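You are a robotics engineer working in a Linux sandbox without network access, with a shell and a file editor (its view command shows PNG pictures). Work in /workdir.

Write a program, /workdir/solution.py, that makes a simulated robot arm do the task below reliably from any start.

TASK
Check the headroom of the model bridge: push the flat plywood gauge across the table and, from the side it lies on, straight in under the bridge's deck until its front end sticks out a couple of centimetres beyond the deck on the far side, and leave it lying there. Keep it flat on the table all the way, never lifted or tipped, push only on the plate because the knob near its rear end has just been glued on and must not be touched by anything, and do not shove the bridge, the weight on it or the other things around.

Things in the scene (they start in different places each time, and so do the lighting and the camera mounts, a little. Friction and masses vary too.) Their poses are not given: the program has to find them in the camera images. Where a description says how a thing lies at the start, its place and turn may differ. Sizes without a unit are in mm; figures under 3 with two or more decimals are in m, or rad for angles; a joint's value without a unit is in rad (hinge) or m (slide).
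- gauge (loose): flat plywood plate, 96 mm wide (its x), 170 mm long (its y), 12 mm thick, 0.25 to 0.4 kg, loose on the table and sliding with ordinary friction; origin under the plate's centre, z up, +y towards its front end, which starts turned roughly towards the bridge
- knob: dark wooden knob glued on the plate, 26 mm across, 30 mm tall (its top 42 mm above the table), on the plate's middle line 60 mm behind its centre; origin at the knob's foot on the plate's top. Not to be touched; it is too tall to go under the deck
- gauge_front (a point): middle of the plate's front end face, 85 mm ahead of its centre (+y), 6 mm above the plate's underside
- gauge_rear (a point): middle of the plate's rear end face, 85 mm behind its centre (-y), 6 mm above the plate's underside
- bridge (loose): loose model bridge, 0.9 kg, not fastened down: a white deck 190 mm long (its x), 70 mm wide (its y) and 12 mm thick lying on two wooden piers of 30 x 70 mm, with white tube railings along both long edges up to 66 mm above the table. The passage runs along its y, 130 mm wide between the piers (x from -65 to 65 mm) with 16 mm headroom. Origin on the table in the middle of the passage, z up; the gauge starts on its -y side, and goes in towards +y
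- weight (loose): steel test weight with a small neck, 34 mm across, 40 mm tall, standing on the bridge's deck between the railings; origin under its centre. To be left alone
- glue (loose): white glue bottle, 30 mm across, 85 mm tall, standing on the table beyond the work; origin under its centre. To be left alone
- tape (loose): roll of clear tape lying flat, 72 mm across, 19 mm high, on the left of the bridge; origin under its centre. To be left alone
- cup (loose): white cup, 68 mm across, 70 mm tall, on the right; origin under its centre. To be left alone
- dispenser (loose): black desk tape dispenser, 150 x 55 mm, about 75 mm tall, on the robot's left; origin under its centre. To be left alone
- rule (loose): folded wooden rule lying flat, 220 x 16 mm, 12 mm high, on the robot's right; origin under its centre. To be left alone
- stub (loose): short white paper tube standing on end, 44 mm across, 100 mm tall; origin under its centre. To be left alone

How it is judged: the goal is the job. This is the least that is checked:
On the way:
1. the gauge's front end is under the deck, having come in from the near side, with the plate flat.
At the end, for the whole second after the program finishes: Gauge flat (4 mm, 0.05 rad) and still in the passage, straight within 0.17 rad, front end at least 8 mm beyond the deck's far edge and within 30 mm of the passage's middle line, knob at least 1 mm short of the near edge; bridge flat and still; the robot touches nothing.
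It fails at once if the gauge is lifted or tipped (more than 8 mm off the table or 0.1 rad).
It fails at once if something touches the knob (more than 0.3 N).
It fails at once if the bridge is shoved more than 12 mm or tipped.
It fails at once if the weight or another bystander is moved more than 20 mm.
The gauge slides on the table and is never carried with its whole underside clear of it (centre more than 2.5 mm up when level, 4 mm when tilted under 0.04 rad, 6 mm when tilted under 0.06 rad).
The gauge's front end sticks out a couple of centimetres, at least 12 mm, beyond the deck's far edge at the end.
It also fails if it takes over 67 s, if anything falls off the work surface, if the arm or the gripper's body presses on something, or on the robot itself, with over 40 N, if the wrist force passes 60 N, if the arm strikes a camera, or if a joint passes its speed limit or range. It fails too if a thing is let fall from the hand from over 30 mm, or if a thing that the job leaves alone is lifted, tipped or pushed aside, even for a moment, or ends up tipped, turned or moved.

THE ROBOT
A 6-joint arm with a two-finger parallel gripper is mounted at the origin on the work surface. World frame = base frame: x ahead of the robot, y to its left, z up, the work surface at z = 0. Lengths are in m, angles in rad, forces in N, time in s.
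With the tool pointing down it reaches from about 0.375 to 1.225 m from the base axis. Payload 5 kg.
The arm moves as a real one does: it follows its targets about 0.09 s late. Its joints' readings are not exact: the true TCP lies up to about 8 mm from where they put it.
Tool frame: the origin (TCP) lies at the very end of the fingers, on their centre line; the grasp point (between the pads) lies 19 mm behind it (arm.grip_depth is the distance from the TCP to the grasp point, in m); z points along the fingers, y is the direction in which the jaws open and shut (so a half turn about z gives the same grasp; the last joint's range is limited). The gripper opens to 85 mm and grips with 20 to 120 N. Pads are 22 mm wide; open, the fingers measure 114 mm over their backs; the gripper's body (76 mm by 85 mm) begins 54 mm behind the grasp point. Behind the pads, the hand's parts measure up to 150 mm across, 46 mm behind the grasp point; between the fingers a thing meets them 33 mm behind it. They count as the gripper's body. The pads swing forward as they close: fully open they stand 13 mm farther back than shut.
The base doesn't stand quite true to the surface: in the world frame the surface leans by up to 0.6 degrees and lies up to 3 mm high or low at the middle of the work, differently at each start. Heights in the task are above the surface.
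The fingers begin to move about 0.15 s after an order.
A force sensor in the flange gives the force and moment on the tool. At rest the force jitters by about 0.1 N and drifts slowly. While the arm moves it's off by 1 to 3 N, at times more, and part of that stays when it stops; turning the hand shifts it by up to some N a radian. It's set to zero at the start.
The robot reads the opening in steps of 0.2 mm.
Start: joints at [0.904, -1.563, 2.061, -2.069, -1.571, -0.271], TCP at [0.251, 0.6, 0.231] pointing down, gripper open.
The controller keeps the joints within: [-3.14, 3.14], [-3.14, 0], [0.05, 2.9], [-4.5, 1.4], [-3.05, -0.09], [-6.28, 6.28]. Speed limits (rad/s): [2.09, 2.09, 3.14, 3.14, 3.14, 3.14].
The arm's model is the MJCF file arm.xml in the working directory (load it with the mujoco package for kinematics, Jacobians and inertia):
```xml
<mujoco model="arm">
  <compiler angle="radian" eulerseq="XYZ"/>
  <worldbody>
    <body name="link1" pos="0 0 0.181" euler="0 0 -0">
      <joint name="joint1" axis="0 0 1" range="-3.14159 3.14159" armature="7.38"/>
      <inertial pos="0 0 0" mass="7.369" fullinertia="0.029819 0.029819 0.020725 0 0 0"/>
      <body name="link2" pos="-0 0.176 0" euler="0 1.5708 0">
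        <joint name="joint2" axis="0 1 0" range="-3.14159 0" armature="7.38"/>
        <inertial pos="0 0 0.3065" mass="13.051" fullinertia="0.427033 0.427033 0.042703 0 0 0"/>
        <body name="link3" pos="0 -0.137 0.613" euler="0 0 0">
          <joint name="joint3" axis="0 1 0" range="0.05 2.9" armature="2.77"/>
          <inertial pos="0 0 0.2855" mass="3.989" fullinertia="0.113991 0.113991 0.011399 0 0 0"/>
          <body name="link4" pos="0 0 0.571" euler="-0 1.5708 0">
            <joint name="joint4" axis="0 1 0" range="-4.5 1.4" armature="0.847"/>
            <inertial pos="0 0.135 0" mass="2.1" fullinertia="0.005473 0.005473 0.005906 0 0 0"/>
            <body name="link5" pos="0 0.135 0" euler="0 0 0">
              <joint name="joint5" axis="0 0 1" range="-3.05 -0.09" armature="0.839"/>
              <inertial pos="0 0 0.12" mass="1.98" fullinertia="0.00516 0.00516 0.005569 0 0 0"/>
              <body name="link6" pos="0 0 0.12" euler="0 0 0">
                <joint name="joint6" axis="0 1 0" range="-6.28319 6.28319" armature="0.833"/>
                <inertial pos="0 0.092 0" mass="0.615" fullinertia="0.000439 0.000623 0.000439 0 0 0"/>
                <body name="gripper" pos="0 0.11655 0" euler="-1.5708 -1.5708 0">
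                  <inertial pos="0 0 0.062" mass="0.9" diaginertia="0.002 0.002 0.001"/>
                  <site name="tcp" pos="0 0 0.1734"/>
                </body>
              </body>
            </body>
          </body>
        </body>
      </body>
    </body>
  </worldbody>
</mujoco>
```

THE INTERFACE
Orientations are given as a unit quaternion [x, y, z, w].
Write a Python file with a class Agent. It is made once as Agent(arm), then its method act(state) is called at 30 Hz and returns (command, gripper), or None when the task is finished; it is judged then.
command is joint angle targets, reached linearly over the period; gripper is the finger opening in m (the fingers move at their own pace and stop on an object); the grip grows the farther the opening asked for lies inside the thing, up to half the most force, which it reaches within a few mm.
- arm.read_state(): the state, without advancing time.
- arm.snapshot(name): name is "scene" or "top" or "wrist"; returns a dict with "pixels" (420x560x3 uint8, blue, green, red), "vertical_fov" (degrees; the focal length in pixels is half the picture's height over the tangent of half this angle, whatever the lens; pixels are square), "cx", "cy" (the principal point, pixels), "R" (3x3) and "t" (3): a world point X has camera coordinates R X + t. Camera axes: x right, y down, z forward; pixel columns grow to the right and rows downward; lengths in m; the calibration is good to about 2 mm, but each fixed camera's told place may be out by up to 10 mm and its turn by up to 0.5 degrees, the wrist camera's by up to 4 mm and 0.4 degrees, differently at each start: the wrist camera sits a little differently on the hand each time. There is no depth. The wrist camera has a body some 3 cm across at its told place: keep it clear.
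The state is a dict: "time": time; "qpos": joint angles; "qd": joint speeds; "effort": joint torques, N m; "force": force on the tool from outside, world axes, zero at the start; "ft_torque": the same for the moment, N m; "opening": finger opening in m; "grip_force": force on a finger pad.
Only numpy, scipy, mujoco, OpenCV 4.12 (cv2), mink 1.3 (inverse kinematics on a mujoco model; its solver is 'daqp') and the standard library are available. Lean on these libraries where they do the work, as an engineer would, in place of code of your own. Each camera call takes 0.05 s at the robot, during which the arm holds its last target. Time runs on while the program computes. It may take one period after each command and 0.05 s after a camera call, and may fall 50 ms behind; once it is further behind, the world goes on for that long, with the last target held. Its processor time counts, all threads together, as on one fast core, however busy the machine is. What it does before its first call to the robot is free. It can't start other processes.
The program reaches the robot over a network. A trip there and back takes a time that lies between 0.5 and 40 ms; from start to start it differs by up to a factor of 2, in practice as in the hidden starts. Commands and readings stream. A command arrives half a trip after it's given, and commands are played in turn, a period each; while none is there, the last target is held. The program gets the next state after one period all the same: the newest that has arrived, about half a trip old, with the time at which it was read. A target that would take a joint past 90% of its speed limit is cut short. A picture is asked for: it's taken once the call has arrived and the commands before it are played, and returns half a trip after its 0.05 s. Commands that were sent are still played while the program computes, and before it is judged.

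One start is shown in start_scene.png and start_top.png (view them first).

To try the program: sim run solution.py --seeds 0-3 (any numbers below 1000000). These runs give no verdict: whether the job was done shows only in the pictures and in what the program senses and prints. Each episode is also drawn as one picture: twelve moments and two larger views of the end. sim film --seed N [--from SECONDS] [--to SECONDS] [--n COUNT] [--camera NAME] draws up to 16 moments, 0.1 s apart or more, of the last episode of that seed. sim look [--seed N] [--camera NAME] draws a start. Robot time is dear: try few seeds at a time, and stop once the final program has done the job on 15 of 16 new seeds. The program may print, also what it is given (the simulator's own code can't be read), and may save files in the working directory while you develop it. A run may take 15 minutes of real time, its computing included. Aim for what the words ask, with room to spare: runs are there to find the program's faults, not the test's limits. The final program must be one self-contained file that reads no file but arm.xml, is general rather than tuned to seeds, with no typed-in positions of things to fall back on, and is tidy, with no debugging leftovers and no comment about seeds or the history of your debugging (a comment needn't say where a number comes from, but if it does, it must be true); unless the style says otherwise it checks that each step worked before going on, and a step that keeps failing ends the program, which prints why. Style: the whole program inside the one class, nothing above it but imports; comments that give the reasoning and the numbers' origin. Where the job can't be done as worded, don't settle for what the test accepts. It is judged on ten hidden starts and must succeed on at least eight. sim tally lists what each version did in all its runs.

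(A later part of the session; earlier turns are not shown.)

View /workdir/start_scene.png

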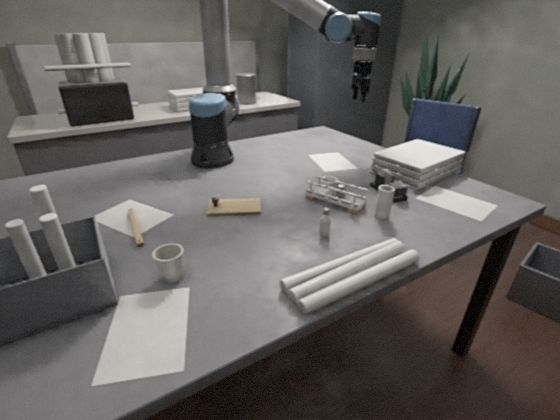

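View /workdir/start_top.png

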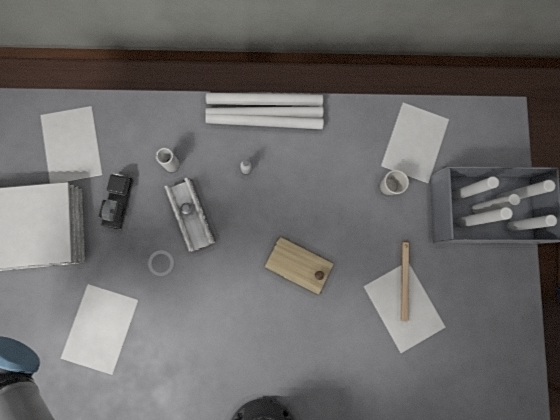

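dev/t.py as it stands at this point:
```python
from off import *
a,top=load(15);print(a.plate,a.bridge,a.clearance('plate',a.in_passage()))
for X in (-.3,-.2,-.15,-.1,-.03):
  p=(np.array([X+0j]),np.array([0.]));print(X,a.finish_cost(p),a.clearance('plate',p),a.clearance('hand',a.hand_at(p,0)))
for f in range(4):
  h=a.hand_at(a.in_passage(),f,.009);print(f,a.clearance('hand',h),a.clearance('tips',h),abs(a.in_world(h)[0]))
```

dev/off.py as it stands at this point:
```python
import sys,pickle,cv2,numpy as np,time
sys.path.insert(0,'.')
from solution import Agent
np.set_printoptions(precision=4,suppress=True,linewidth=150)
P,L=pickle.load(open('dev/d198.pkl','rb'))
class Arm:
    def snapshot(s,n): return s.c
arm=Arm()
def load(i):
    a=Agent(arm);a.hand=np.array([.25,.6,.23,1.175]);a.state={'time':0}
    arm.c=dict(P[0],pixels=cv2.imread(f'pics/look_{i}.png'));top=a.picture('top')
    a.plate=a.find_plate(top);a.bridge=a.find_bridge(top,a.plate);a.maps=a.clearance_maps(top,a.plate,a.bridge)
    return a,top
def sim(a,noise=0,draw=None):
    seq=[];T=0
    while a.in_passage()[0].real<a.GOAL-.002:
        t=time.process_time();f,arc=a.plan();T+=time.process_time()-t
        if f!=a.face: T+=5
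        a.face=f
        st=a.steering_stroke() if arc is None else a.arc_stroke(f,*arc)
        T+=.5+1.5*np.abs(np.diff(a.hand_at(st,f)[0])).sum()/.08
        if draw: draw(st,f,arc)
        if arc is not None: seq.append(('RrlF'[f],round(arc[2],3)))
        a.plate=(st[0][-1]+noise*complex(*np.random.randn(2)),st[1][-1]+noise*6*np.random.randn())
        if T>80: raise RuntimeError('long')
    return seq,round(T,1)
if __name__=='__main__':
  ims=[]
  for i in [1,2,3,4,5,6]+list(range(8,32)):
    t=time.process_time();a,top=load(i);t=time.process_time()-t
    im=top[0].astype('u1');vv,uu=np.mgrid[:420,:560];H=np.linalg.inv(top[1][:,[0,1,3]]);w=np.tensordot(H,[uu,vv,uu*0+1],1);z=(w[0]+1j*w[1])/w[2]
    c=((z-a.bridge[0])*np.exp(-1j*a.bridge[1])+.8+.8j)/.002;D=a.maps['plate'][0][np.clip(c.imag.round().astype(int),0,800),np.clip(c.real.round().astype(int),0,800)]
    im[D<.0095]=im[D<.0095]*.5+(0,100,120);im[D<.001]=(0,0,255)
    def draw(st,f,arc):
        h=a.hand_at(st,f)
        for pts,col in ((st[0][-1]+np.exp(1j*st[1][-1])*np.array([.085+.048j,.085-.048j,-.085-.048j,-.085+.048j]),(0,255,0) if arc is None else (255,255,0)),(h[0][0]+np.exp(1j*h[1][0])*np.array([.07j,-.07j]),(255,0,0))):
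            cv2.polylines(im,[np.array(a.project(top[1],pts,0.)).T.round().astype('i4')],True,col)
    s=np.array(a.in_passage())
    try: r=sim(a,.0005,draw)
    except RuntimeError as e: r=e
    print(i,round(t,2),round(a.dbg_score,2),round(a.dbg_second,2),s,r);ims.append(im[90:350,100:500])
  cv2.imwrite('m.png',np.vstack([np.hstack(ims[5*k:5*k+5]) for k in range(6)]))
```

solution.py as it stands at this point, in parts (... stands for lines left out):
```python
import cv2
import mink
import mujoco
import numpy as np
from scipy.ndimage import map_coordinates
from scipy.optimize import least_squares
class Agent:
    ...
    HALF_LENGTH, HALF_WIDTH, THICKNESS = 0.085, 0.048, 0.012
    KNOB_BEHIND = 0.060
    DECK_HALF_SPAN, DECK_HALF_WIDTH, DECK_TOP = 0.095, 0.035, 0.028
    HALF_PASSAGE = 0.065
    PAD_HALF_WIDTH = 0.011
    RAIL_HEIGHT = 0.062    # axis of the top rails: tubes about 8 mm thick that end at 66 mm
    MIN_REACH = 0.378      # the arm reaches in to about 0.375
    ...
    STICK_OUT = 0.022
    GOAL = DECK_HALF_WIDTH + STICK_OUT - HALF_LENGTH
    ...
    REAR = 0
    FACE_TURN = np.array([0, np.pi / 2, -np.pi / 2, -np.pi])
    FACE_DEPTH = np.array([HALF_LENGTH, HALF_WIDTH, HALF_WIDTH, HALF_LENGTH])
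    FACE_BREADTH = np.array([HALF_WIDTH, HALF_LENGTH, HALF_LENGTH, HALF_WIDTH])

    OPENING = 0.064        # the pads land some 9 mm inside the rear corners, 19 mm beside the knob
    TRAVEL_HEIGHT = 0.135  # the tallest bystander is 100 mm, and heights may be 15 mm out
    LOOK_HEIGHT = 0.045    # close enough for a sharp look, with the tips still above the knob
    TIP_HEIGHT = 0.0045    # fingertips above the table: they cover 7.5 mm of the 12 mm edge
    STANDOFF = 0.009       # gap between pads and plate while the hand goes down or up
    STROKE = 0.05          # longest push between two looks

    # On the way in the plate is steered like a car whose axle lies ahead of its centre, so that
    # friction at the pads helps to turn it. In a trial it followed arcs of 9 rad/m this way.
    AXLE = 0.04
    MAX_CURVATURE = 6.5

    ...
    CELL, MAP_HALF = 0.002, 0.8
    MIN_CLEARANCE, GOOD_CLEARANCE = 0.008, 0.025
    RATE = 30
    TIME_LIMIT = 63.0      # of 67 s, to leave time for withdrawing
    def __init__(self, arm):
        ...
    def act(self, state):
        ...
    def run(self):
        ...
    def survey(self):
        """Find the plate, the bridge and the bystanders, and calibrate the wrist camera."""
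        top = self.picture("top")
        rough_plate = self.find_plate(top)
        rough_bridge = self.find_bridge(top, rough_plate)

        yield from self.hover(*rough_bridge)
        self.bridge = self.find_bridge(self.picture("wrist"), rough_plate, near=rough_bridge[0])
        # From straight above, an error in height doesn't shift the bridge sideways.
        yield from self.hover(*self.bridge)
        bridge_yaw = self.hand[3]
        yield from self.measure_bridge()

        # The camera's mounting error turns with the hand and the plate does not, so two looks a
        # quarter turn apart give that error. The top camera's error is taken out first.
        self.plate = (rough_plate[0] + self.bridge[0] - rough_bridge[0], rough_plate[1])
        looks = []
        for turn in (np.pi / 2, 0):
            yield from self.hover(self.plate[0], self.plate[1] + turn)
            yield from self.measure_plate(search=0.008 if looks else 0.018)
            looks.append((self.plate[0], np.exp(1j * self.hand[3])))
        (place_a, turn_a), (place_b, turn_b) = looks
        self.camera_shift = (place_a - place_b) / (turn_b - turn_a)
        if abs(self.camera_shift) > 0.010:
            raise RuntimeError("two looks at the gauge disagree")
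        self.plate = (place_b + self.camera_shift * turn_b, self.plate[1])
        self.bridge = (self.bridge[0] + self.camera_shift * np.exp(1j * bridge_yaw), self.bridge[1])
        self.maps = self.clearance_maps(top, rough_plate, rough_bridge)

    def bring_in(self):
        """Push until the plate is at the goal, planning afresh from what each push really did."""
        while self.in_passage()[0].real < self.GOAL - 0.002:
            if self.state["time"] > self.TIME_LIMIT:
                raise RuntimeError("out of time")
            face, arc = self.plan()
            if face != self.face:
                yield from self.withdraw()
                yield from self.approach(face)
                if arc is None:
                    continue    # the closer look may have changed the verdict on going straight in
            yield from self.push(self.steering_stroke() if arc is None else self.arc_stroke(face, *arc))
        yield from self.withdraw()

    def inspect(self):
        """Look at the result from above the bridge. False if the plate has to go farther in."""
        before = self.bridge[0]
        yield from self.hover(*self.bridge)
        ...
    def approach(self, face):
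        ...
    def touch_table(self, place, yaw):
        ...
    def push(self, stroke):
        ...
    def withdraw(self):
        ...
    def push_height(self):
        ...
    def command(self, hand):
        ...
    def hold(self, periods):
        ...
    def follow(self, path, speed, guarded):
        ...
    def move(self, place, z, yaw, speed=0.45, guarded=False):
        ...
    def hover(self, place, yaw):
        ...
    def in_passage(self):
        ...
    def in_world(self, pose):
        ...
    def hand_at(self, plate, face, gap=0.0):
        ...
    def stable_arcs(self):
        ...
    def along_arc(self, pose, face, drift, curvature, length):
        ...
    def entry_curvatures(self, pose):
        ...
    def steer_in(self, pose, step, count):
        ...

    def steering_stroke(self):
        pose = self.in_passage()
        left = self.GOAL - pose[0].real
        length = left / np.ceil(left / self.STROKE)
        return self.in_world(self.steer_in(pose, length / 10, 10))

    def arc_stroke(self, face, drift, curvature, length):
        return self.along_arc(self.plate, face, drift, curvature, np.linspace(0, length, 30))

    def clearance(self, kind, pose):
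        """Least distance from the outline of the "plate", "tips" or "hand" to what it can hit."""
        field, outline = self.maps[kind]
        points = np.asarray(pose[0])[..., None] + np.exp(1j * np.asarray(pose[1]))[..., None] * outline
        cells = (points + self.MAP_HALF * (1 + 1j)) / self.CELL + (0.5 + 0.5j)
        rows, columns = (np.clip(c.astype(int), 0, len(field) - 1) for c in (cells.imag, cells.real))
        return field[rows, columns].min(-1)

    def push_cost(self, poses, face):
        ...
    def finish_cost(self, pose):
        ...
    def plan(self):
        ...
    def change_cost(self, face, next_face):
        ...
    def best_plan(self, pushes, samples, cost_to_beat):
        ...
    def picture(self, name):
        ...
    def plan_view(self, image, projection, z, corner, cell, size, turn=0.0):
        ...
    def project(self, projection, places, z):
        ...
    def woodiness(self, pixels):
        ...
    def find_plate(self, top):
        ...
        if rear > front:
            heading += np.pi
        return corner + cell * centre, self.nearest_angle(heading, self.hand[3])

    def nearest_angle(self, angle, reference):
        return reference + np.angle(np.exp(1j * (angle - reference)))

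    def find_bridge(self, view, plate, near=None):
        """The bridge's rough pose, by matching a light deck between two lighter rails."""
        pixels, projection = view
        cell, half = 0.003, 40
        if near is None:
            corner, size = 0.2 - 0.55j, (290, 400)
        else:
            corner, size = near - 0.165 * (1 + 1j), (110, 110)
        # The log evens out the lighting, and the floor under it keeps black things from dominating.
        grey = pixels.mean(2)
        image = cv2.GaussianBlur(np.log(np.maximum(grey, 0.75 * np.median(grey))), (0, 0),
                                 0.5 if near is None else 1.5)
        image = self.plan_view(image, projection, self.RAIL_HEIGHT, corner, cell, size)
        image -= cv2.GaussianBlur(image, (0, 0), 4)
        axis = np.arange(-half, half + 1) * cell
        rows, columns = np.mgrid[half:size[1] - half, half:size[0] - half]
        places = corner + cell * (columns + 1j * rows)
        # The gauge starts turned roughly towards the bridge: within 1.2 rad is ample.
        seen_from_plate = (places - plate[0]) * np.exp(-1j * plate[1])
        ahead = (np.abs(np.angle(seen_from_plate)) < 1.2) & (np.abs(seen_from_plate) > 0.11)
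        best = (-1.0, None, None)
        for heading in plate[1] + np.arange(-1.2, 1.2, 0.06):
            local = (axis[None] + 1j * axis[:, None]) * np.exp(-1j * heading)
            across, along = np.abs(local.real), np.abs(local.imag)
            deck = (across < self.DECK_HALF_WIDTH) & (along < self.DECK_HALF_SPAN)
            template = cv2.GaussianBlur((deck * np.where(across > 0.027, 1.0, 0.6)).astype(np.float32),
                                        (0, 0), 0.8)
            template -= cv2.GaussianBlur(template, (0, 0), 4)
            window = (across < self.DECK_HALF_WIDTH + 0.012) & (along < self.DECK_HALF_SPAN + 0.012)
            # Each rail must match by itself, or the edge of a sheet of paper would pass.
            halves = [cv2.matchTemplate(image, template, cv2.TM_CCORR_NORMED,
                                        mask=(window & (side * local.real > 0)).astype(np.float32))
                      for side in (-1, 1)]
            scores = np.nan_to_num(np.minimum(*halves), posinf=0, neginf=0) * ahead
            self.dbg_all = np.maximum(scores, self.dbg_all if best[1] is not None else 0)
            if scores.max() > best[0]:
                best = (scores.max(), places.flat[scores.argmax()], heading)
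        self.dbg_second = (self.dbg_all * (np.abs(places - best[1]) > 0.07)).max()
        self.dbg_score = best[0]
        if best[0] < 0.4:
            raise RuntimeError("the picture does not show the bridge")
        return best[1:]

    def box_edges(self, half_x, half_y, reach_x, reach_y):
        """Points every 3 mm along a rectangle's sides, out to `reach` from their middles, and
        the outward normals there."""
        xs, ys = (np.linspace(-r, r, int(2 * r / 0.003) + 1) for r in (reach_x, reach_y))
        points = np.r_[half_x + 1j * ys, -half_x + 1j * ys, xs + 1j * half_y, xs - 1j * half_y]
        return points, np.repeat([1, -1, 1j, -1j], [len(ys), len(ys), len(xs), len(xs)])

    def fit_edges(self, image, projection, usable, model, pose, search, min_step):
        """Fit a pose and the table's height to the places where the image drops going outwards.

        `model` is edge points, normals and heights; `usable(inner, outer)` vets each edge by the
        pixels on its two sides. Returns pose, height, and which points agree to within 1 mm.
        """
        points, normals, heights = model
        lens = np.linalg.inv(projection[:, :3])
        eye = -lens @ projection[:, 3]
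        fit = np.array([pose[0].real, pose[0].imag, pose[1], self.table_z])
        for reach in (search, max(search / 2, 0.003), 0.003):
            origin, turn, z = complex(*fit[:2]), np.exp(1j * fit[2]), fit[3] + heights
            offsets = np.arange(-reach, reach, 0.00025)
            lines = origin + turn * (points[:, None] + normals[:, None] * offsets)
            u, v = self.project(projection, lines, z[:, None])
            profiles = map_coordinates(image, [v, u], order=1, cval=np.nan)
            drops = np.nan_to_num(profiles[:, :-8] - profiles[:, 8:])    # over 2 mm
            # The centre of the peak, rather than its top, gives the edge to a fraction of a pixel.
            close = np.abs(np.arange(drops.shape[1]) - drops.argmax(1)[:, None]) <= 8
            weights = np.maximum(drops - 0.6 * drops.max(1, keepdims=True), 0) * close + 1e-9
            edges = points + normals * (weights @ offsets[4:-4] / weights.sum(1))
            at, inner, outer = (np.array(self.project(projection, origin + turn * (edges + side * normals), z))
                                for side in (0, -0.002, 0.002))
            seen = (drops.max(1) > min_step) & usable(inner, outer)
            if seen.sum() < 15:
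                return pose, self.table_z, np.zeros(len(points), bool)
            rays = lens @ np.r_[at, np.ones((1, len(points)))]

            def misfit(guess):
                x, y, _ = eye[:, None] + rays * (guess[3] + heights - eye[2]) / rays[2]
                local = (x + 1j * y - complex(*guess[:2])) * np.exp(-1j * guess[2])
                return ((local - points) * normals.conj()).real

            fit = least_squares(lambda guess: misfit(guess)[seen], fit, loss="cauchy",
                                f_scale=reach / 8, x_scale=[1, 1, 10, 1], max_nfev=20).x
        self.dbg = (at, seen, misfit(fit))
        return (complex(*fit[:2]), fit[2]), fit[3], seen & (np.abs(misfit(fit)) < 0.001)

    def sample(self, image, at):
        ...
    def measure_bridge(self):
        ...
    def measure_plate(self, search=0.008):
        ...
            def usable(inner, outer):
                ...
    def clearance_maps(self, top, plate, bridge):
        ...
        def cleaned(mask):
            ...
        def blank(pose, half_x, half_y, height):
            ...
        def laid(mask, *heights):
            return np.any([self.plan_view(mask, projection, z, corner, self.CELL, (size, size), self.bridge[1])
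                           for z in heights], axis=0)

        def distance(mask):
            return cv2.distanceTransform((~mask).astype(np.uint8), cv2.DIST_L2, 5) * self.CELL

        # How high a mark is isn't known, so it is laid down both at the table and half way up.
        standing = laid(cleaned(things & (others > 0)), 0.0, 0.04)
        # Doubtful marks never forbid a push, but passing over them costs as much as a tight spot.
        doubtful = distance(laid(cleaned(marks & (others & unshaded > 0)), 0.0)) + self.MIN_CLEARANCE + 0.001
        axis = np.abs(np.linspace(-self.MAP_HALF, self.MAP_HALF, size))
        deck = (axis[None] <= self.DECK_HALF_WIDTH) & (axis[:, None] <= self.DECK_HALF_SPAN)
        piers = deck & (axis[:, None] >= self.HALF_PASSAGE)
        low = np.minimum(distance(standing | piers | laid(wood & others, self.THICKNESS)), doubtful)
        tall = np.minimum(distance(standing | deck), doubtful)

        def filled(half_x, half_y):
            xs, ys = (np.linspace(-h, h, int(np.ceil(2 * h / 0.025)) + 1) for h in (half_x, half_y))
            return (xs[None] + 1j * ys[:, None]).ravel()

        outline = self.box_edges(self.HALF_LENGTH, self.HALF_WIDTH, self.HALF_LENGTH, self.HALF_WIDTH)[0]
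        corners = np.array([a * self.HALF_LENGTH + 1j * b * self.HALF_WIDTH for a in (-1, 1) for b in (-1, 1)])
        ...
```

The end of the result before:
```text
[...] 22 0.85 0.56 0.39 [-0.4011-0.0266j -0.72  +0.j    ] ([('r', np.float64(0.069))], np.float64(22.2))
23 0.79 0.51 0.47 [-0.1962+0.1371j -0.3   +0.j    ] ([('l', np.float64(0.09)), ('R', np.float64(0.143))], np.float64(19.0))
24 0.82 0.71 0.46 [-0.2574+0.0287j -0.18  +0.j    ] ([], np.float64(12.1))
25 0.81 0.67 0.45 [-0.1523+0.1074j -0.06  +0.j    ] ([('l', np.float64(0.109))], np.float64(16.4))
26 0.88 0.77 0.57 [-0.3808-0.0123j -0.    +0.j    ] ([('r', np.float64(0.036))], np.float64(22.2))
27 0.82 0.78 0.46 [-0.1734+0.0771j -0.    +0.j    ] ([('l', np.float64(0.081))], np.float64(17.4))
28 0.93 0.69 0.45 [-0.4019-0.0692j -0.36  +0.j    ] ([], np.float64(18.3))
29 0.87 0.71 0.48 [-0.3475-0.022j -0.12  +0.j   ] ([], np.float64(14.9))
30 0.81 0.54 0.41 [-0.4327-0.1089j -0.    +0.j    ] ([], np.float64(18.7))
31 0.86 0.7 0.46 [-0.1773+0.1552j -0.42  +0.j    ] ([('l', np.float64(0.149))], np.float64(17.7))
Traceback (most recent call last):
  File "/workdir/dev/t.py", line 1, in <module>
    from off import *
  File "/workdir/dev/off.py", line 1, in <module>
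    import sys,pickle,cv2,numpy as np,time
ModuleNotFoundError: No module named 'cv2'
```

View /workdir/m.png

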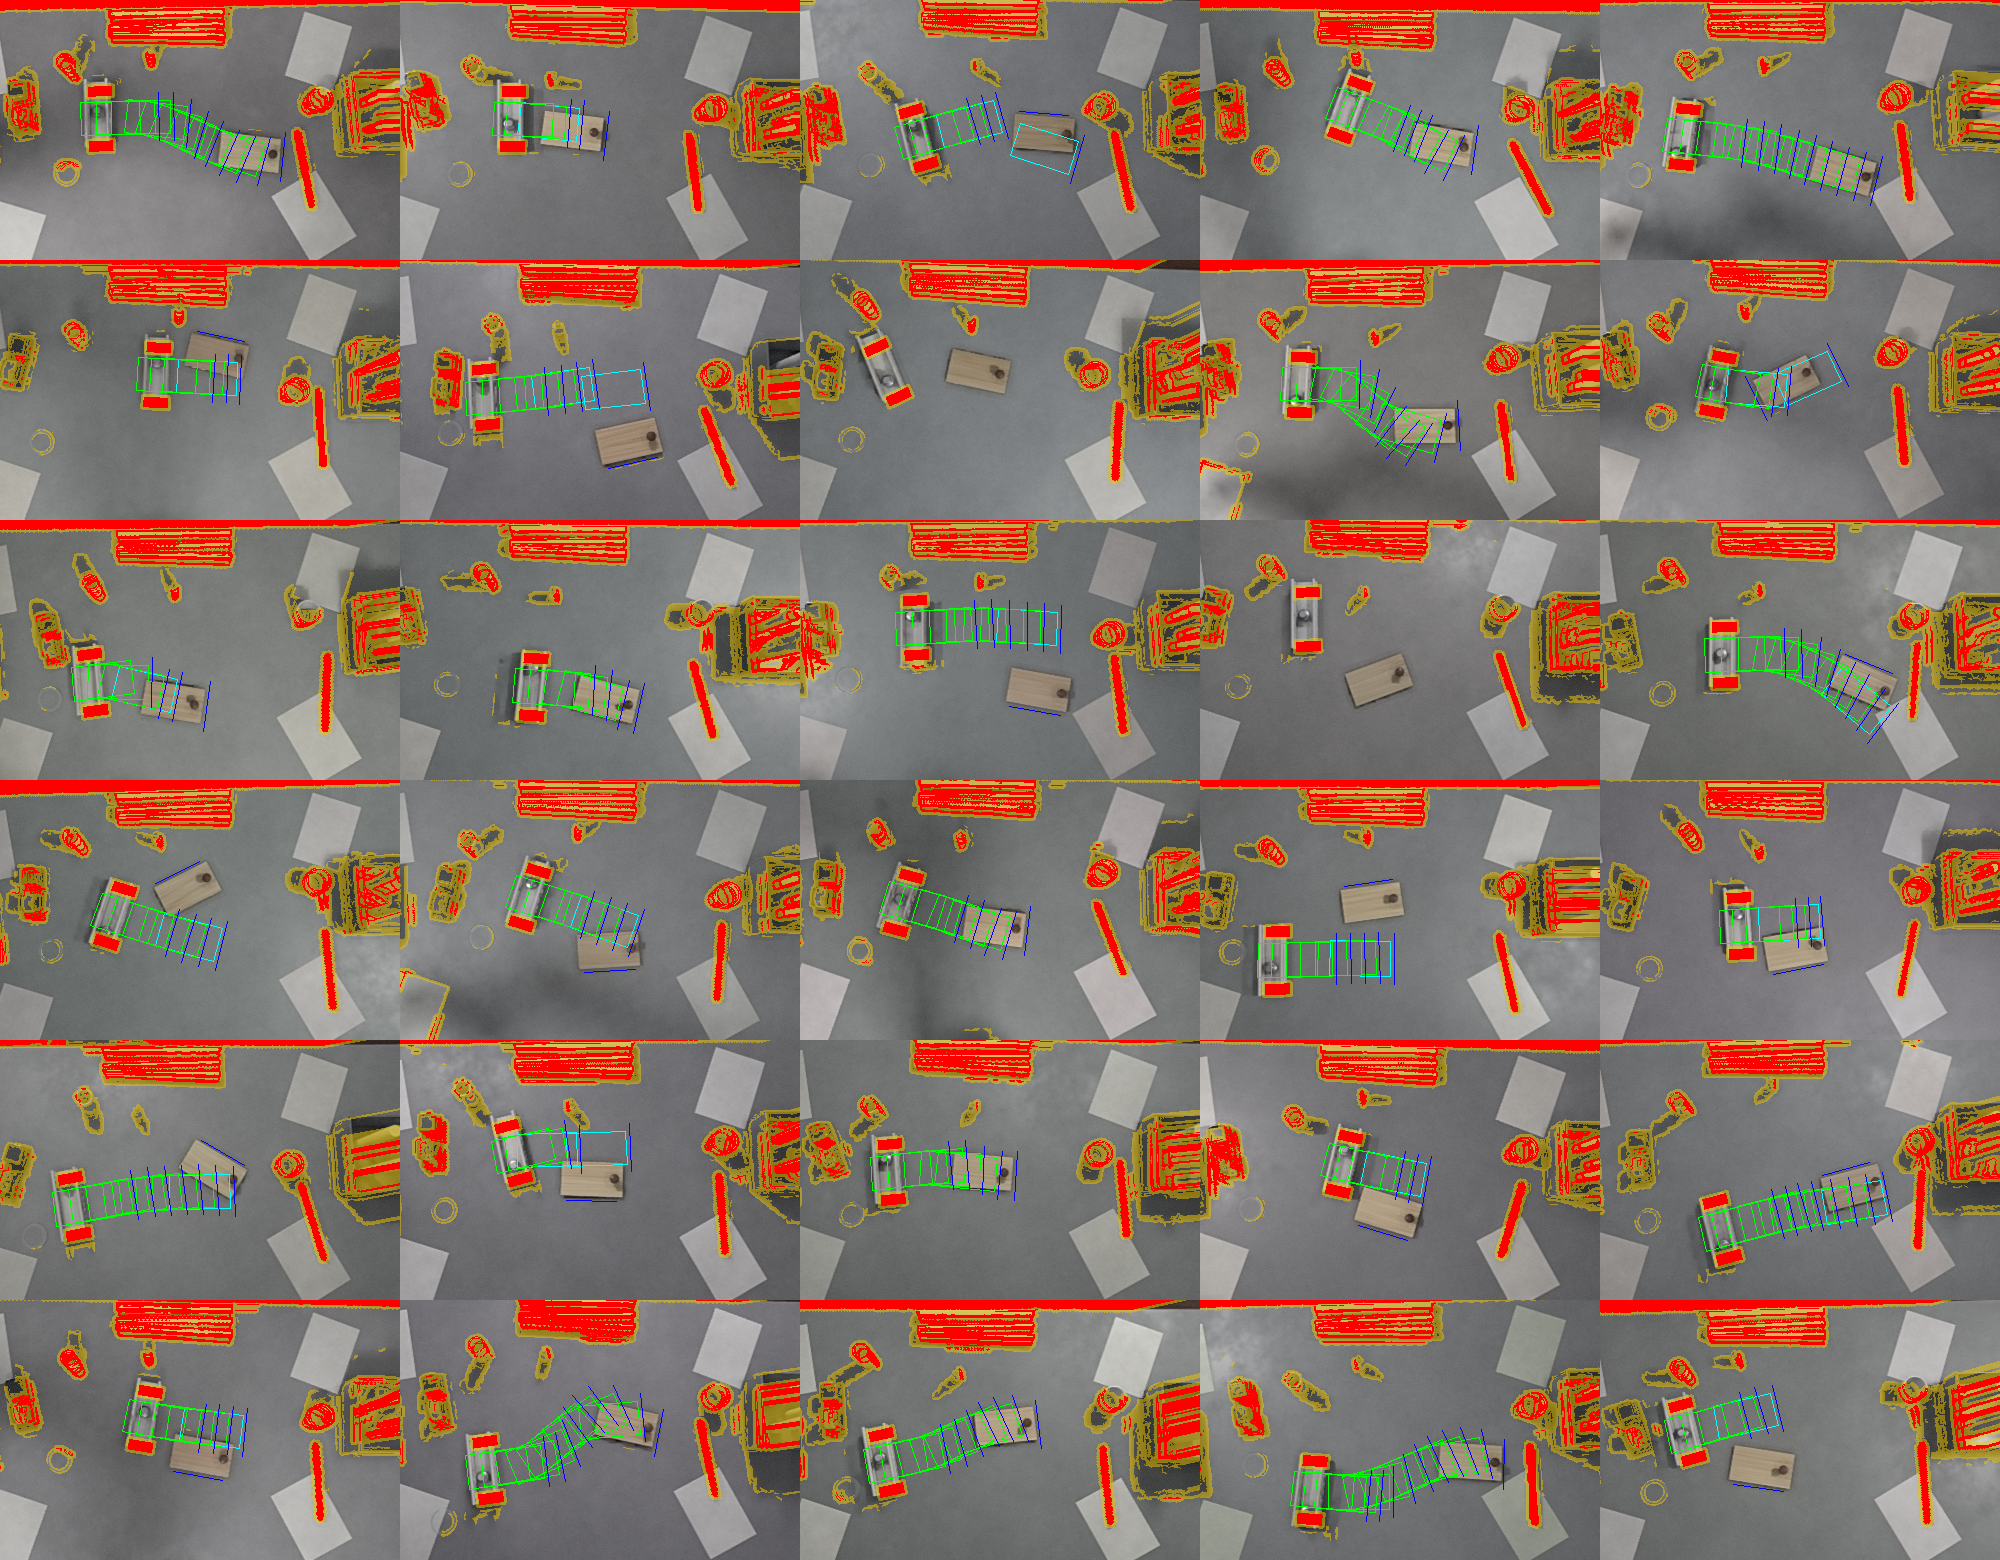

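```bash
cd /workdir; python - <<'E'
s=open('solution.py').read()
def rep(a,b):
    global s
    assert s.count(a)==1,a
    s=s.replace(a,b)
rep('''        rough_bridge = self.find_bridge(top, rough_plate)

        yield from self.hover(*rough_bridge)
        self.bridge = self.find_bridge(self.picture("wrist"), rough_plate, near=rough_bridge[0])
''','''        # The white bridge is only some 25 pixels wide from the top: confirm it from close by.
        for _, *rough_bridge in self.match_bridge(top, rough_plate):
            yield from self.hover(*rough_bridge)
            score, *self.bridge = self.match_bridge(self.picture("wrist"), rough_plate, rough_bridge[0])[0]
            if score > 0.55:
                break
        else:
            raise RuntimeError("could not find the bridge")
''')
rep('''    def find_bridge(self, view, plate, near=None):
        """The bridge's rough pose, by matching a light deck between two lighter rails."""''',
'''    def match_bridge(self, view, plate, near=None):
        """The three best (score, place, heading) for a light deck between two lighter rails."""''')
rep("corner, size = near - 0.165 * (1 + 1j), (110, 110)","corner, size = near - 0.18 * (1 + 1j), (120, 120)")
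rep('''        best = (-1.0, None, None)
        for heading in plate[1] + np.arange(-1.2, 1.2, 0.06):
''','''        headings, scores = plate[1] + np.arange(-1.2, 1.2, 0.06), []
        for heading in headings:
''')
a=s.index("            scores = np.nan_to_num(np.minimum");b=s.index("    def box_edges")
s=s[:a]+'''            scores.append(np.nan_to_num(np.minimum(*halves), posinf=0, neginf=0) * ahead)
        headings, scores = headings[np.argmax(scores, 0)], np.max(scores, 0)
        matches = []
        for _ in range(3):
            best = scores.argmax()
            matches.append((scores.flat[best], places.flat[best], headings.flat[best]))
            scores[np.abs(places - places.flat[best]) < 0.12] = -1
        return matches

'''+s[b:]
rep('''            yield from self.push(self.steering_stroke() if arc is None else self.arc_stroke(face, *arc))
''','''            if arc is None:
                yield from self.push(self.steering_stroke())
                continue
            drift, curvature, length = arc
            strokes = int(np.ceil(length / self.STROKE))
            for _ in range(strokes):
                lengths = np.linspace(0, length / strokes, 11)
                yield from self.push(self.along_arc(self.plate, face, drift, curvature, lengths))
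''')
a=s.index("    def arc_stroke");b=s.index("    def clearance(")
s=s[:a]+s[b:]
rep("STROKE = 0.05          # longest push between two looks","STROKE = 0.06          # longest push between two looks; a 1 degree slope makes 1 mm of it")
a=s.index("        # How high a mark is isn't");b=s.index("        def filled")
s=s[:a]+'''        axis = np.linspace(-self.MAP_HALF, self.MAP_HALF, size)
        along, across = axis[None], np.abs(axis[:, None])
        deck = (np.abs(along) <= self.DECK_HALF_WIDTH) & (across <= self.DECK_HALF_SPAN)
        piers = deck & (across >= self.HALF_PASSAGE)
        # The passage and the goal beyond it are taken to be free: marks there are the bridge's own
        # outline, or the blurred edge of a thing farther off.
        free = (along > -0.06) & (along < self.DECK_HALF_WIDTH + self.STICK_OUT + 0.015) & (across < 0.08)
        # How high a mark is isn't known, so it is laid down both at the table and half way up.
        standing = laid(cleaned(things & (others > 0)), 0.0, 0.04) & ~free
        lying = laid(wood & others, self.THICKNESS) & ~free
        # Doubtful marks never forbid a push, but passing over them costs as much as a tight spot.
        doubtful = distance(laid(cleaned(marks & (others & unshaded > 0)), 0.0) & ~free)
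        doubtful += self.MIN_CLEARANCE + 0.001
        low = np.minimum(distance(standing | lying | piers), doubtful)
        tall = np.minimum(distance(standing | deck), doubtful)

'''+s[b:]
rep("        self.dbg = (at, seen, misfit(fit))\n","")
open('solution.py','w').write(s)
s=open('dev/off.py').read()
rep("a.bridge=a.find_bridge(top,a.plate);","m=a.match_bridge(top,a.plate);a.bridge=m[0][1:];a.dbg_score,a.dbg_second=m[0][0],m[1][0];")
rep("a.arc_stroke(f,*arc)","a.along_arc(a.plate,f,arc[0],arc[1],np.linspace(0,arc[2],20))")
rep("round(arc[2],3)","round(float(arc[2]),3)")
open('dev/off.py','w').write(s)
E
cat > dev/tail.py <<'E'

import pickle
Base=Agent
class Rec:
    def __init__(s,arm): s.arm=arm; s.pics=[]
    def snapshot(s,n):
        c=s.arm.snapshot(n); s.pics.append(dict(c,name=n)); return c
class Agent(Base):
    def __init__(s,arm):
        super().__init__(Rec(arm)); s.log=[]
    def act(s,st):
        r=super().act(st); s.log.append((dict(st),s.hand.copy(),s.face))
        if r is None:
            i=int(abs(s.arm.pics[0]['t'][0])*1e6)%10000; print('id',i,'shift',np.round(s.camera_shift*1e3,1),'touch',s.touch_z)
            pickle.dump((s.arm.pics,s.log),open('dev/r%d.pkl'%i,'wb'))
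        return r
    def match_bridge(s,*a):
        m=super().match_bridge(*a); print('match',np.round([x[0] for x in m],2)); return m
    def plan(s):
        r=super().plan()
        if r[1] is not None or s.face!=0: print('t%.1f plan'%s.state['time'],'RrlF'[r[0]],None if r[1] is None else np.round(r[1],3),np.round(s.in_passage(),3))
        return r
    def fit_edges(s,image,P,usable,model,pose,*a):
        r=super().fit_edges(image,P,usable,model,pose,*a)
        d=(r[0][0]-pose[0])*np.exp(-1j*s.hand[3])*1e3
        s.arm.pics[-1].setdefault('fits',[]).append((P,model,r))
        x=''
        if s.face is not None:
            g=(s.hand_at(r[0],s.face)[0]-complex(*s.hand[:2]))*np.exp(-1j*s.hand[3])*1e3;x='gap %.1f %.1f'%(g.real,g.imag)
        if s.maps: x+=' pas %.1f %.1f %.3f'%(*(lambda z:(z.real,z.imag))((r[0][0]-s.bridge[0])*np.exp(-1j*s.bridge[1])*1e3),r[0][1]-s.bridge[1])
        print(' t%.1f d %.1f %.1f %.3f z %.1f'%(s.state['time'],d.real,d.imag,r[0][1]-pose[1],r[1]*1e3),[int(r[2][model[1]==k].sum()) for k in (1,-1,1j,-1j)],x)
        return r
E
OMP_NUM_THREADS=1 python dev/off.py; cat solution.py dev/tail.py > dev/dbg.py; sim run dev/dbg.py --seeds 24
```

```text
1 0.98 0.65 0.34 [-0.4156+0.1159j -0.18  +0.j    ] ([], np.float64(17.6))
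2 1.0 0.53 0.34 [-0.1708+0.0367j -0.12  +0.j    ] ([('R', 0.071)], np.float64(9.5))
3 0.89 0.55 0.29 [-0.3424+0.0913j -0.36  +0.j    ] ([('r', 0.041)], np.float64(21.9))
4 0.9 0.69 0.33 [-0.276+0.0057j  0.18 +0.j    ] ([], np.float64(12.6))
5 1.01 0.59 0.31 [-0.4529+0.0541j -0.18  +0.j    ] ([], np.float64(17.5))
6 0.87 0.65 0.35 [-0.1671-0.0627j -0.18  +0.j    ] ([('r', 0.066)], np.float64(15.2))
8 0.88 0.61 0.33 [-0.387+0.1662j  0.12 +0.j    ] ([('l', 0.151), ('R', 0.154)], np.float64(22.8))
9 0.99 0.69 0.4 [-0.2349+0.1122j -0.66  +0.j    ] found no way to push the gauge in without touching other things
10 0.87 0.62 0.32 [-0.3527+0.1062j  0.06  +0.j    ] ([], np.float64(16.6))
11 0.85 0.61 0.31 [-0.1918-0.0405j  0.66  +0.j    ] ([('F', 0.06), ('R', 0.139)], np.float64(18.3))
12 0.91 0.61 0.31 [-0.2165+0.0834j -0.3   +0.j    ] ([('R', 0.084)], np.float64(11.4))
13 1.0 0.68 0.4 [-0.2007+0.0239j -0.18  +0.j    ] ([], np.float64(10.1))
14 1.1 0.49 0.39 [-0.3366+0.1976j -0.24  +0.j    ] ([('l', 0.175)], np.float64(22.2))
15 0.92 0.73 0.34 [-0.1978+0.1832j  0.3   +0.j    ] found no way to push the gauge in without touching other things
16 0.95 0.74 0.4 [-0.3826+0.0936j -0.42  +0.j    ] ([('r', 0.05)], np.float64(23.0))
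17 0.9 0.72 0.37 [-0.1735-0.1296j  0.78  +0.j    ] ([('r', 0.137)], np.float64(18.9))
18 0.88 0.61 0.34 [-0.2565+0.0787j  0.36  +0.j    ] ([('l', 0.078)], np.float64(18.3))
19 1.08 0.58 0.31 [-0.2674+0.0002j  0.12  +0.j    ] ([], np.float64(12.2))
20 1.01 0.64 0.36 [-0.2674-0.1545j  0.12  +0.j    ] ([('r', 0.154)], np.float64(19.7))
21 0.96 0.68 0.35 [-0.1491+0.0736j  0.12  +0.j    ] ([('l', 0.074)], np.float64(15.2))
22 0.98 0.56 0.32 [-0.4011-0.0266j -0.72  +0.j    ] ([('r', 0.069)], np.float64(21.6))
23 0.88 0.51 0.39 [-0.1962+0.1371j -0.3   +0.j    ] ([('l', 0.09), ('R', 0.143)], np.float64(19.1))
24 0.9 0.71 0.33 [-0.2574+0.0287j -0.18  +0.j    ] ([], np.float64(11.5))
25 0.93 0.67 0.35 [-0.1523+0.1074j -0.06  +0.j    ] ([('l', 0.109)], np.float64(15.9))
26 1.0 0.77 0.4 [-0.3808-0.0123j -0.    +0.j    ] ([('r', 0.036)], np.float64(21.3))
27 0.95 0.78 0.38 [-0.1734+0.0771j -0.    +0.j    ] ([('l', 0.081)], np.float64(17.0))
28 0.9 0.69 0.35 [-0.4019-0.0692j -0.36  +0.j    ] ([], np.float64(17.9))
29 0.97 0.71 0.39 [-0.3475-0.022j -0.12  +0.j   ] ([], np.float64(14.5))
30 1.16 0.54 0.39 [-0.4327-0.1089j -0.    +0.j    ] ([], np.float64(17.7))
31 1.19 0.7 0.36 [-0.1773+0.1552j -0.42  +0.j    ] ([('l', 0.149)], np.float64(17.7))
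seed 24: ran (6.31 s, 0.27 s of it while the program computed)
  peaks (forces smoothed over 0.04 s; joint_speed as a share of its limit): {'wrist_N': 1.73, 'joint_speed': 0.41}
  printed:
    match [0.67 0.36 0.3 ]
    match [ 0.5 -1.  -1. ]
    match [ 0.33  0.09 -1.  ]
    match [ 0.39  0.16 -1.  ]
    Stopped at 5.0 s: could not find the bridge
    id 9525 shift 0j touch None
seed 24 drawn, picture: /workdir/pics/film_3_24.png
1 run
```

```bash
cd /workdir; cat > dev/t.py <<'E'
from off import *
for i in (9,15):
  a,top=load(i);print(a.plate,a.bridge,a.clearance('plate',a.in_passage()))
  for X in (-.3,-.2,-.15,-.1,-.03):
    p=(np.array([X+0j]),np.array([0.]));print(X,a.finish_cost(p),a.clearance('plate',p),a.clearance('hand',a.hand_at(p,0)),a.clearance('tips',a.hand_at(p,0)))
  cv2.imwrite(f'm{i}.png',cv2.resize(np.clip(a.maps['plate'][0][300:500,300:500]*8000,0,255),None,fx=3,fy=3))
P,L=pickle.load(open('dev/r9525.pkl','rb'))
cv2.imwrite('m.png',np.vstack([np.hstack([p['pixels'] for p in P[:2]]),cv2.resize(np.hstack([cv2.imread('m9.png'),cv2.imread('m15.png')]),(1120,560))]))
E
python dev/t.py
```

View /workdir/m.png

```text
((0.6401167297363282-0.006169738769531197j), np.float64(1.3876856260404273)) (np.complex128(0.632+0.254j), np.float64(2.047685626040429)) 0.05957519
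-0.3 [inf] [0.] [0.] [0.0028]
-0.2 [inf] [0.] [0.] [0.]
-0.15 [inf] [0.0214] [0.] [0.0084]
-0.1 [4.5336] [0.018] [0.023] [0.0506]
-0.03 [0.7481] [0.018] [0.054] [0.0847]
((0.5022761688232422-0.013281494140624961j), np.float64(1.9416876478543161)) (np.complex128(0.671+0.19699999999999995j), np.float64(1.641687647854317)) 0.095200025
-0.3 [inf] [0.0428] [0.0674] [0.0958]
-0.2 [inf] [0.009] [0.0879] [0.1139]
-0.15 [inf] [0.009] [0.0392] [0.0639]
-0.1 [inf] [0.009] [0.004] [0.0212]
-0.03 [25.0612] [0.009] [0.009] [0.009]
[ WARN:0@1.495] global loadsave.cpp:1063 imwrite_ Unsupported depth image for selected encoder is fallbacked to CV_8U.
```

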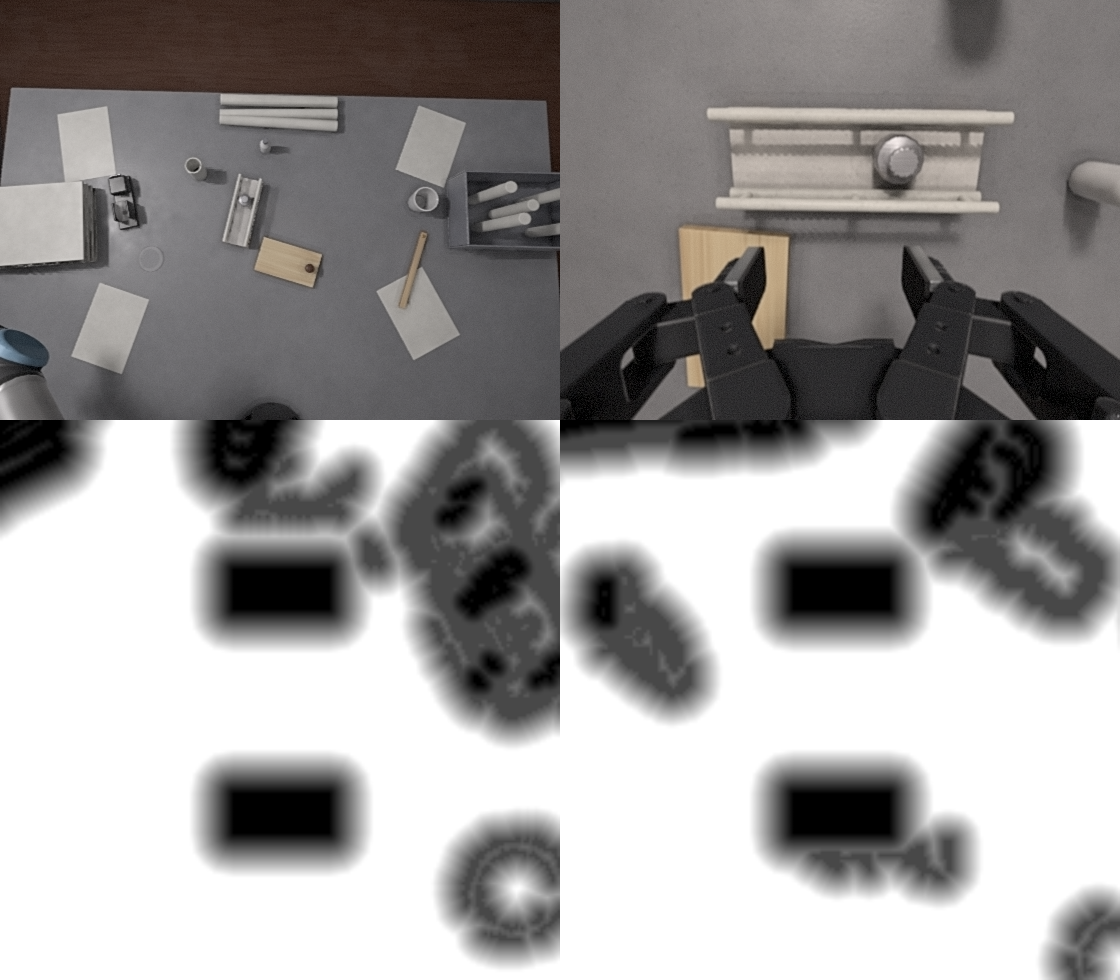

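```bash
cd /workdir; time (for s in $(seq 31 130); do sim look --seed $s --camera top; done | tail -1); cat > dev/t.py <<'E'
from off import *
from multiprocessing import Pool
def f(i):
    try: a,top=load(i)
    except RuntimeError as e: return i,str(e),None
    s=a.in_passage()
    c=a.in_world((-.35-.2j,0))[0]
    im=a.plan_view(top[0],top[1],0,c,.0015,(320,266),a.bridge[1]).astype('u1')
    cv2.rectangle(im,(int(.237/.0015),int(.152/.0015)),(int(.407/.0015),int(.248/.0015)),(0,255,0));cv2.putText(im,str(i-1),(5,20),0,.7,(255,255,255))
    try: r=sim(a,.0005)
    except RuntimeError as e: return i,(round(a.dbg_score,2),round(a.dbg_second,2),s,'FAIL'),im
    return i,(round(a.dbg_score,2),round(a.dbg_second,2),r),im if r[1]>27 else None
R=Pool(4).map(f,[9,15]+list(range(32,132)))
for i,r,im in R: print(i-1,r)
I=[r[2] for r in R if r[2] is not None];I+=[I[0]*0]*(-len(I)%5)
cv2.imwrite('m.png',np.vstack([np.hstack(I[k:k+5]) for k in range(0,len(I),5)]))
E
OMP_NUM_THREADS=1 python dev/t.py
```

View /workdir/m.png

```text
picture: /workdir/pics/look_131.png
8 (np.float32(0.69), np.float32(0.4), (np.complex128(-0.23486756601462322+0.11221141077174503j), np.float64(-0.6600000000000015)), 'FAIL')
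14 (np.float32(0.73), np.float32(0.34), (np.complex128(-0.19780228295634222+0.1831946910863846j), np.float64(0.29999999999999916)), 'FAIL')
31 (np.float32(0.7), np.float32(0.36), ([('r', 0.104)], np.float64(16.9)))
32 (np.float32(0.57), np.float32(0.36), ([('R', 0.186)], np.float64(13.8)))
33 (np.float32(0.72), np.float32(0.38), ([('R', 0.121)], np.float64(12.5)))
34 (np.float32(0.69), np.float32(0.37), ([], np.float64(11.5)))
35 (np.float32(0.74), np.float32(0.33), ([('l', 0.083)], np.float64(23.4)))
36 (np.float32(0.74), np.float32(0.39), ([('r', 0.115)], np.float64(17.7)))
37 (np.float32(0.59), np.float32(0.35), (np.complex128(-0.22677039241650426+0.09893889076409226j), np.float64(-0.6600000000000017)), 'FAIL')
38 (np.float32(0.75), np.float32(0.38), ([], np.float64(9.8)))
39 (np.float32(0.7), np.float32(0.32), ([('l', 0.093)], np.float64(17.6)))
40 (np.float32(0.57), np.float32(0.36), ([], np.float64(10.8)))
41 (np.float32(0.57), np.float32(0.33), ([('r', 0.043)], np.float64(15.3)))
42 (np.float32(0.75), np.float32(0.4), ([('l', 0.171), ('R', 0.198)], np.float64(21.3)))
43 (np.float32(0.65), np.float32(0.36), ([('r', 0.031)], np.float64(15.9)))
44 (np.float32(0.55), np.float32(0.36), ([('R', 0.16)], np.float64(15.1)))
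45 (np.float32(0.63), np.float32(0.35), (np.complex128(-0.26634733676991895+0.14929645970209254j), np.float64(-0.4200000000000015)), 'FAIL')
46 (np.float32(0.64), np.float32(0.3), ([('l', 0.043), ('r', 0.036)], np.float64(24.3)))
47 (np.float32(0.56), np.float32(0.35), ([('F', 0.032), ('R', 0.177)], np.float64(18.6)))
48 (np.float32(0.56), np.float32(0.33), ([('R', 0.146)], np.float64(11.7)))
49 (np.float32(0.64), np.float32(0.32), ([('R', 0.014)], np.float64(13.5)))
50 (np.float32(0.59), np.float32(0.29), ([], np.float64(17.3)))
51 (np.float32(0.62), np.float32(0.32), ([('R', 0.222)], np.float64(17.2)))
52 (np.float32(0.57), np.float32(0.35), ([], np.float64(18.4)))
53 (np.float32(0.74), np.float32(0.41), ([], np.float64(10.9)))
54 (np.float32(0.64), np.float32(0.33), ([('l', 0.19), ('R', 0.083)], np.float64(19.3)))
55 (np.float32(0.63), np.float32(0.34), ([('R', 0.216)], np.float64(12.7)))
56 (np.float32(0.67), np.float32(0.36), ([('F', 0.052), ('R', 0.148)], np.float64(20.5)))
57 (np.float32(0.56), np.float32(0.31), ([('R', 0.087)], np.float64(10.8)))
58 (np.float32(0.65), np.float32(0.34), ([], np.float64(14.2)))
59 (np.float32(0.57), np.float32(0.33), ([('r', 0.151)], np.float64(21.6)))
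60 (np.float32(0.73), np.float32(0.4), ([], np.float64(10.2)))
61 (np.float32(0.74), np.float32(0.3), ([('l', 0.051)], np.float64(15.8)))
62 (np.float32(0.73), np.float32(0.35), ([('R', 0.183)], np.float64(11.9)))
63 (np.float32(0.59), np.float32(0.39), ([('r', 0.079), ('R', 0.014)], np.float64(21.1)))
64 (np.float32(0.74), np.float32(0.33), ([], np.float64(12.4)))
65 (np.float32(0.79), np.float32(0.38), ([('r', 0.117)], np.float64(16.7)))
66 (np.float32(0.72), np.float32(0.35), ([('r', 0.035)], np.float64(14.4)))
67 (np.float32(0.56), np.float32(0.34), ([], np.float64(9.4)))
68 (np.float32(0.74), np.float32(0.4), ([], np.float64(13.4)))
69 (np.float32(0.77), np.float32(0.39), ([], np.float64(15.0)))
70 (np.float32(0.7), np.float32(0.33), ([('r', 0.079)], np.float64(16.7)))
71 (np.float32(0.61), np.float32(0.33), ([('r', 0.079)], np.float64(22.0)))
72 (np.float32(0.54), np.float32(0.29), ([('R', 0.085)], np.float64(10.3)))
73 (np.float32(0.79), np.float32(0.36), ([('l', 0.135)], np.float64(17.9)))
74 (np.float32(0.54), np.float32(0.32), ([('R', 0.065)], np.float64(10.9)))
75 (np.float32(0.58), np.float32(0.31), ([('r', 0.134)], np.float64(16.4)))
76 (np.float32(0.73), np.float32(0.38), ([('R', 0.2), ('l', 0.107)], np.float64(26.4)))
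77 (np.float32(0.56), np.float32(0.35), ([], np.float64(12.3)))
78 (np.float32(0.59), np.float32(0.31), ([('l', 0.12)], np.float64(20.9)))
79 (np.float32(0.75), np.float32(0.34), (np.complex128(-0.3671204653799806+0.16036866505604058j), np.float64(-0.3000000000000014)), 'FAIL')
80 (np.float32(0.75), np.float32(0.4), ([('l', 0.189), ('l', 0.035)], np.float64(19.6)))
81 (np.float32(0.68), np.float32(0.33), ([], np.float64(16.5)))
82 (np.float32(0.68), np.float32(0.31), ([('R', 0.175)], np.float64(13.8)))
83 (np.float32(0.64), np.float32(0.32), ([('l', 0.243)], np.float64(23.2)))
84 (np.float32(0.73), np.float32(0.4), (np.complex128(-0.1659787934048777+0.174303869648344j), np.float64(-0.18000000000000105)), 'FAIL')
85 (np.float32(0.68), np.float32(0.35), ([('r', 0.148)], np.float64(19.4)))
86 (np.float32(0.62), np.float32(0.37), (np.complex128(-0.1711618892989733+0.17367448599957303j), np.float64(-0.12000000000000122)), 'FAIL')
87 (np.float32(0.63), np.float32(0.31), ([('r', 0.061)], np.float64(21.6)))
88 (np.float32(0.7), np.float32(0.36), ([('F', 0.065)], np.float64(22.2)))
89 (np.float32(0.5), np.float32(0.31), ([('r', 0.143)], np.float64(18.0)))
90 (np.float32(0.63), np.float32(0.41), ([], np.float64(13.3)))
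91 (np.float32(0.57), np.float32(0.33), ([('r', 0.16)], np.float64(18.3)))
92 (np.float32(0.61), np.float32(0.45), ([('l', 0.076)], np.float64(17.5)))
93 (np.float32(0.56), np.float32(0.46), ([], np.float64(14.0)))
94 (np.float32(0.68), np.float32(0.34), ([('l', 0.053)], np.float64(18.1)))
95 (np.float32(0.6), np.float32(0.32), ([('F', 0.096), ('R', 0.225)], np.float64(21.3)))
96 (np.float32(0.47), np.float32(0.28), ([('l', 0.048)], np.float64(20.9)))
97 (np.float32(0.7), np.float32(0.37), ([('r', 0.052)], np.float64(18.2)))
98 (np.float32(0.69), np.float32(0.32), ([('R', 0.201)], np.float64(12.5)))
99 (np.float32(0.64), np.float32(0.34), ([('l', 0.13)], np.float64(18.0)))
100 (np.float32(0.71), np.float32(0.36), ([('l', 0.051)], np.float64(18.0)))
101 (np.float32(0.73), np.float32(0.38), ([('r', 0.066)], np.float64(19.5)))
102 (np.float32(0.72), np.float32(0.35), ([], np.float64(11.0)))
103 (np.float32(0.63), np.float32(0.31), ([('R', 0.239)], np.float64(15.5)))
104 (np.float32(0.73), np.float32(0.39), ([('r', 0.185)], np.float64(20.5)))
105 (np.float32(0.57), np.float32(0.3), ([], np.float64(13.4)))
106 (np.float32(0.58), np.float32(0.34), ([('l', 0.114)], np.float64(17.0)))
107 (np.float32(0.57), np.float32(0.27), ([], np.float64(12.6)))
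108 (np.float32(0.66), np.float32(0.36), ([('r', 0.139), ('R', 0.126)], np.float64(21.8)))
109 (np.float32(0.77), np.float32(0.41), ([('r', 0.154)], np.float64(18.3)))
110 (np.float32(0.74), np.float32(0.42), ([('l', 0.051)], np.float64(21.5)))
111 (np.float32(0.76), np.float32(0.37), ([], np.float64(14.2)))
112 (np.float32(0.62), np.float32(0.3), ([('R', 0.144)], np.float64(16.2)))
113 (np.float32(0.27), np.float32(0.27), (np.complex128(-0.40756889274628194-0.07836463488467779j), np.float64(-0.18000000000000127)), 'FAIL')
114 (np.float32(0.56), np.float32(0.42), ([('r', 0.185)], np.float64(17.3)))
115 (np.float32(0.55), np.float32(0.31), ([('R', 0.212)], np.float64(12.7)))
116 (np.float32(0.6), np.float32(0.3), ([], np.float64(14.2)))
117 (np.float32(0.6), np.float32(0.33), ([('r', 0.235)], np.float64(23.5)))
118 (np.float32(0.62), np.float32(0.4), ([('l', 0.088)], np.float64(15.8)))
119 (np.float32(0.71), np.float32(0.38), ([('r', 0.071)], np.float64(16.7)))
120 (np.float32(0.64), np.float32(0.33), ([('l', 0.055), ('R', 0.238)], np.float64(20.4)))
121 (np.float32(0.59), np.float32(0.37), ([('l', 0.16)], np.float64(21.9)))
122 (np.float32(0.61), np.float32(0.31), ([('r', 0.041), ('R', 0.215)], np.float64(20.0)))
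123 (np.float32(0.6), np.float32(0.36), ([('r', 0.185)], np.float64(19.0)))
124 (np.float32(0.6), np.float32(0.36), (np.complex128(-0.23651614059290357+0.054672889261893384j), np.float64(0.2399999999999991)), 'FAIL')
125 (np.float32(0.52), np.float32(0.32), ([('l', 0.079)], np.float64(16.9)))
126 (np.float32(0.68), np.float32(0.33), ([], np.float64(13.7)))
127 (np.float32(0.69), np.float32(0.37), ([('r', 0.109)], np.float64(19.3)))
128 (np.float32(0.63), np.float32(0.35), ([], np.float64(16.4)))
129 (np.float32(0.64), np.float32(0.29), ([('F', 0.147)], np.float64(26.1)))
130 (np.float32(0.5), np.float32(0.26), ([], np.float64(9.9)))

real	5m24.371s
user	0m4.920s
sys	0m1.811s
```

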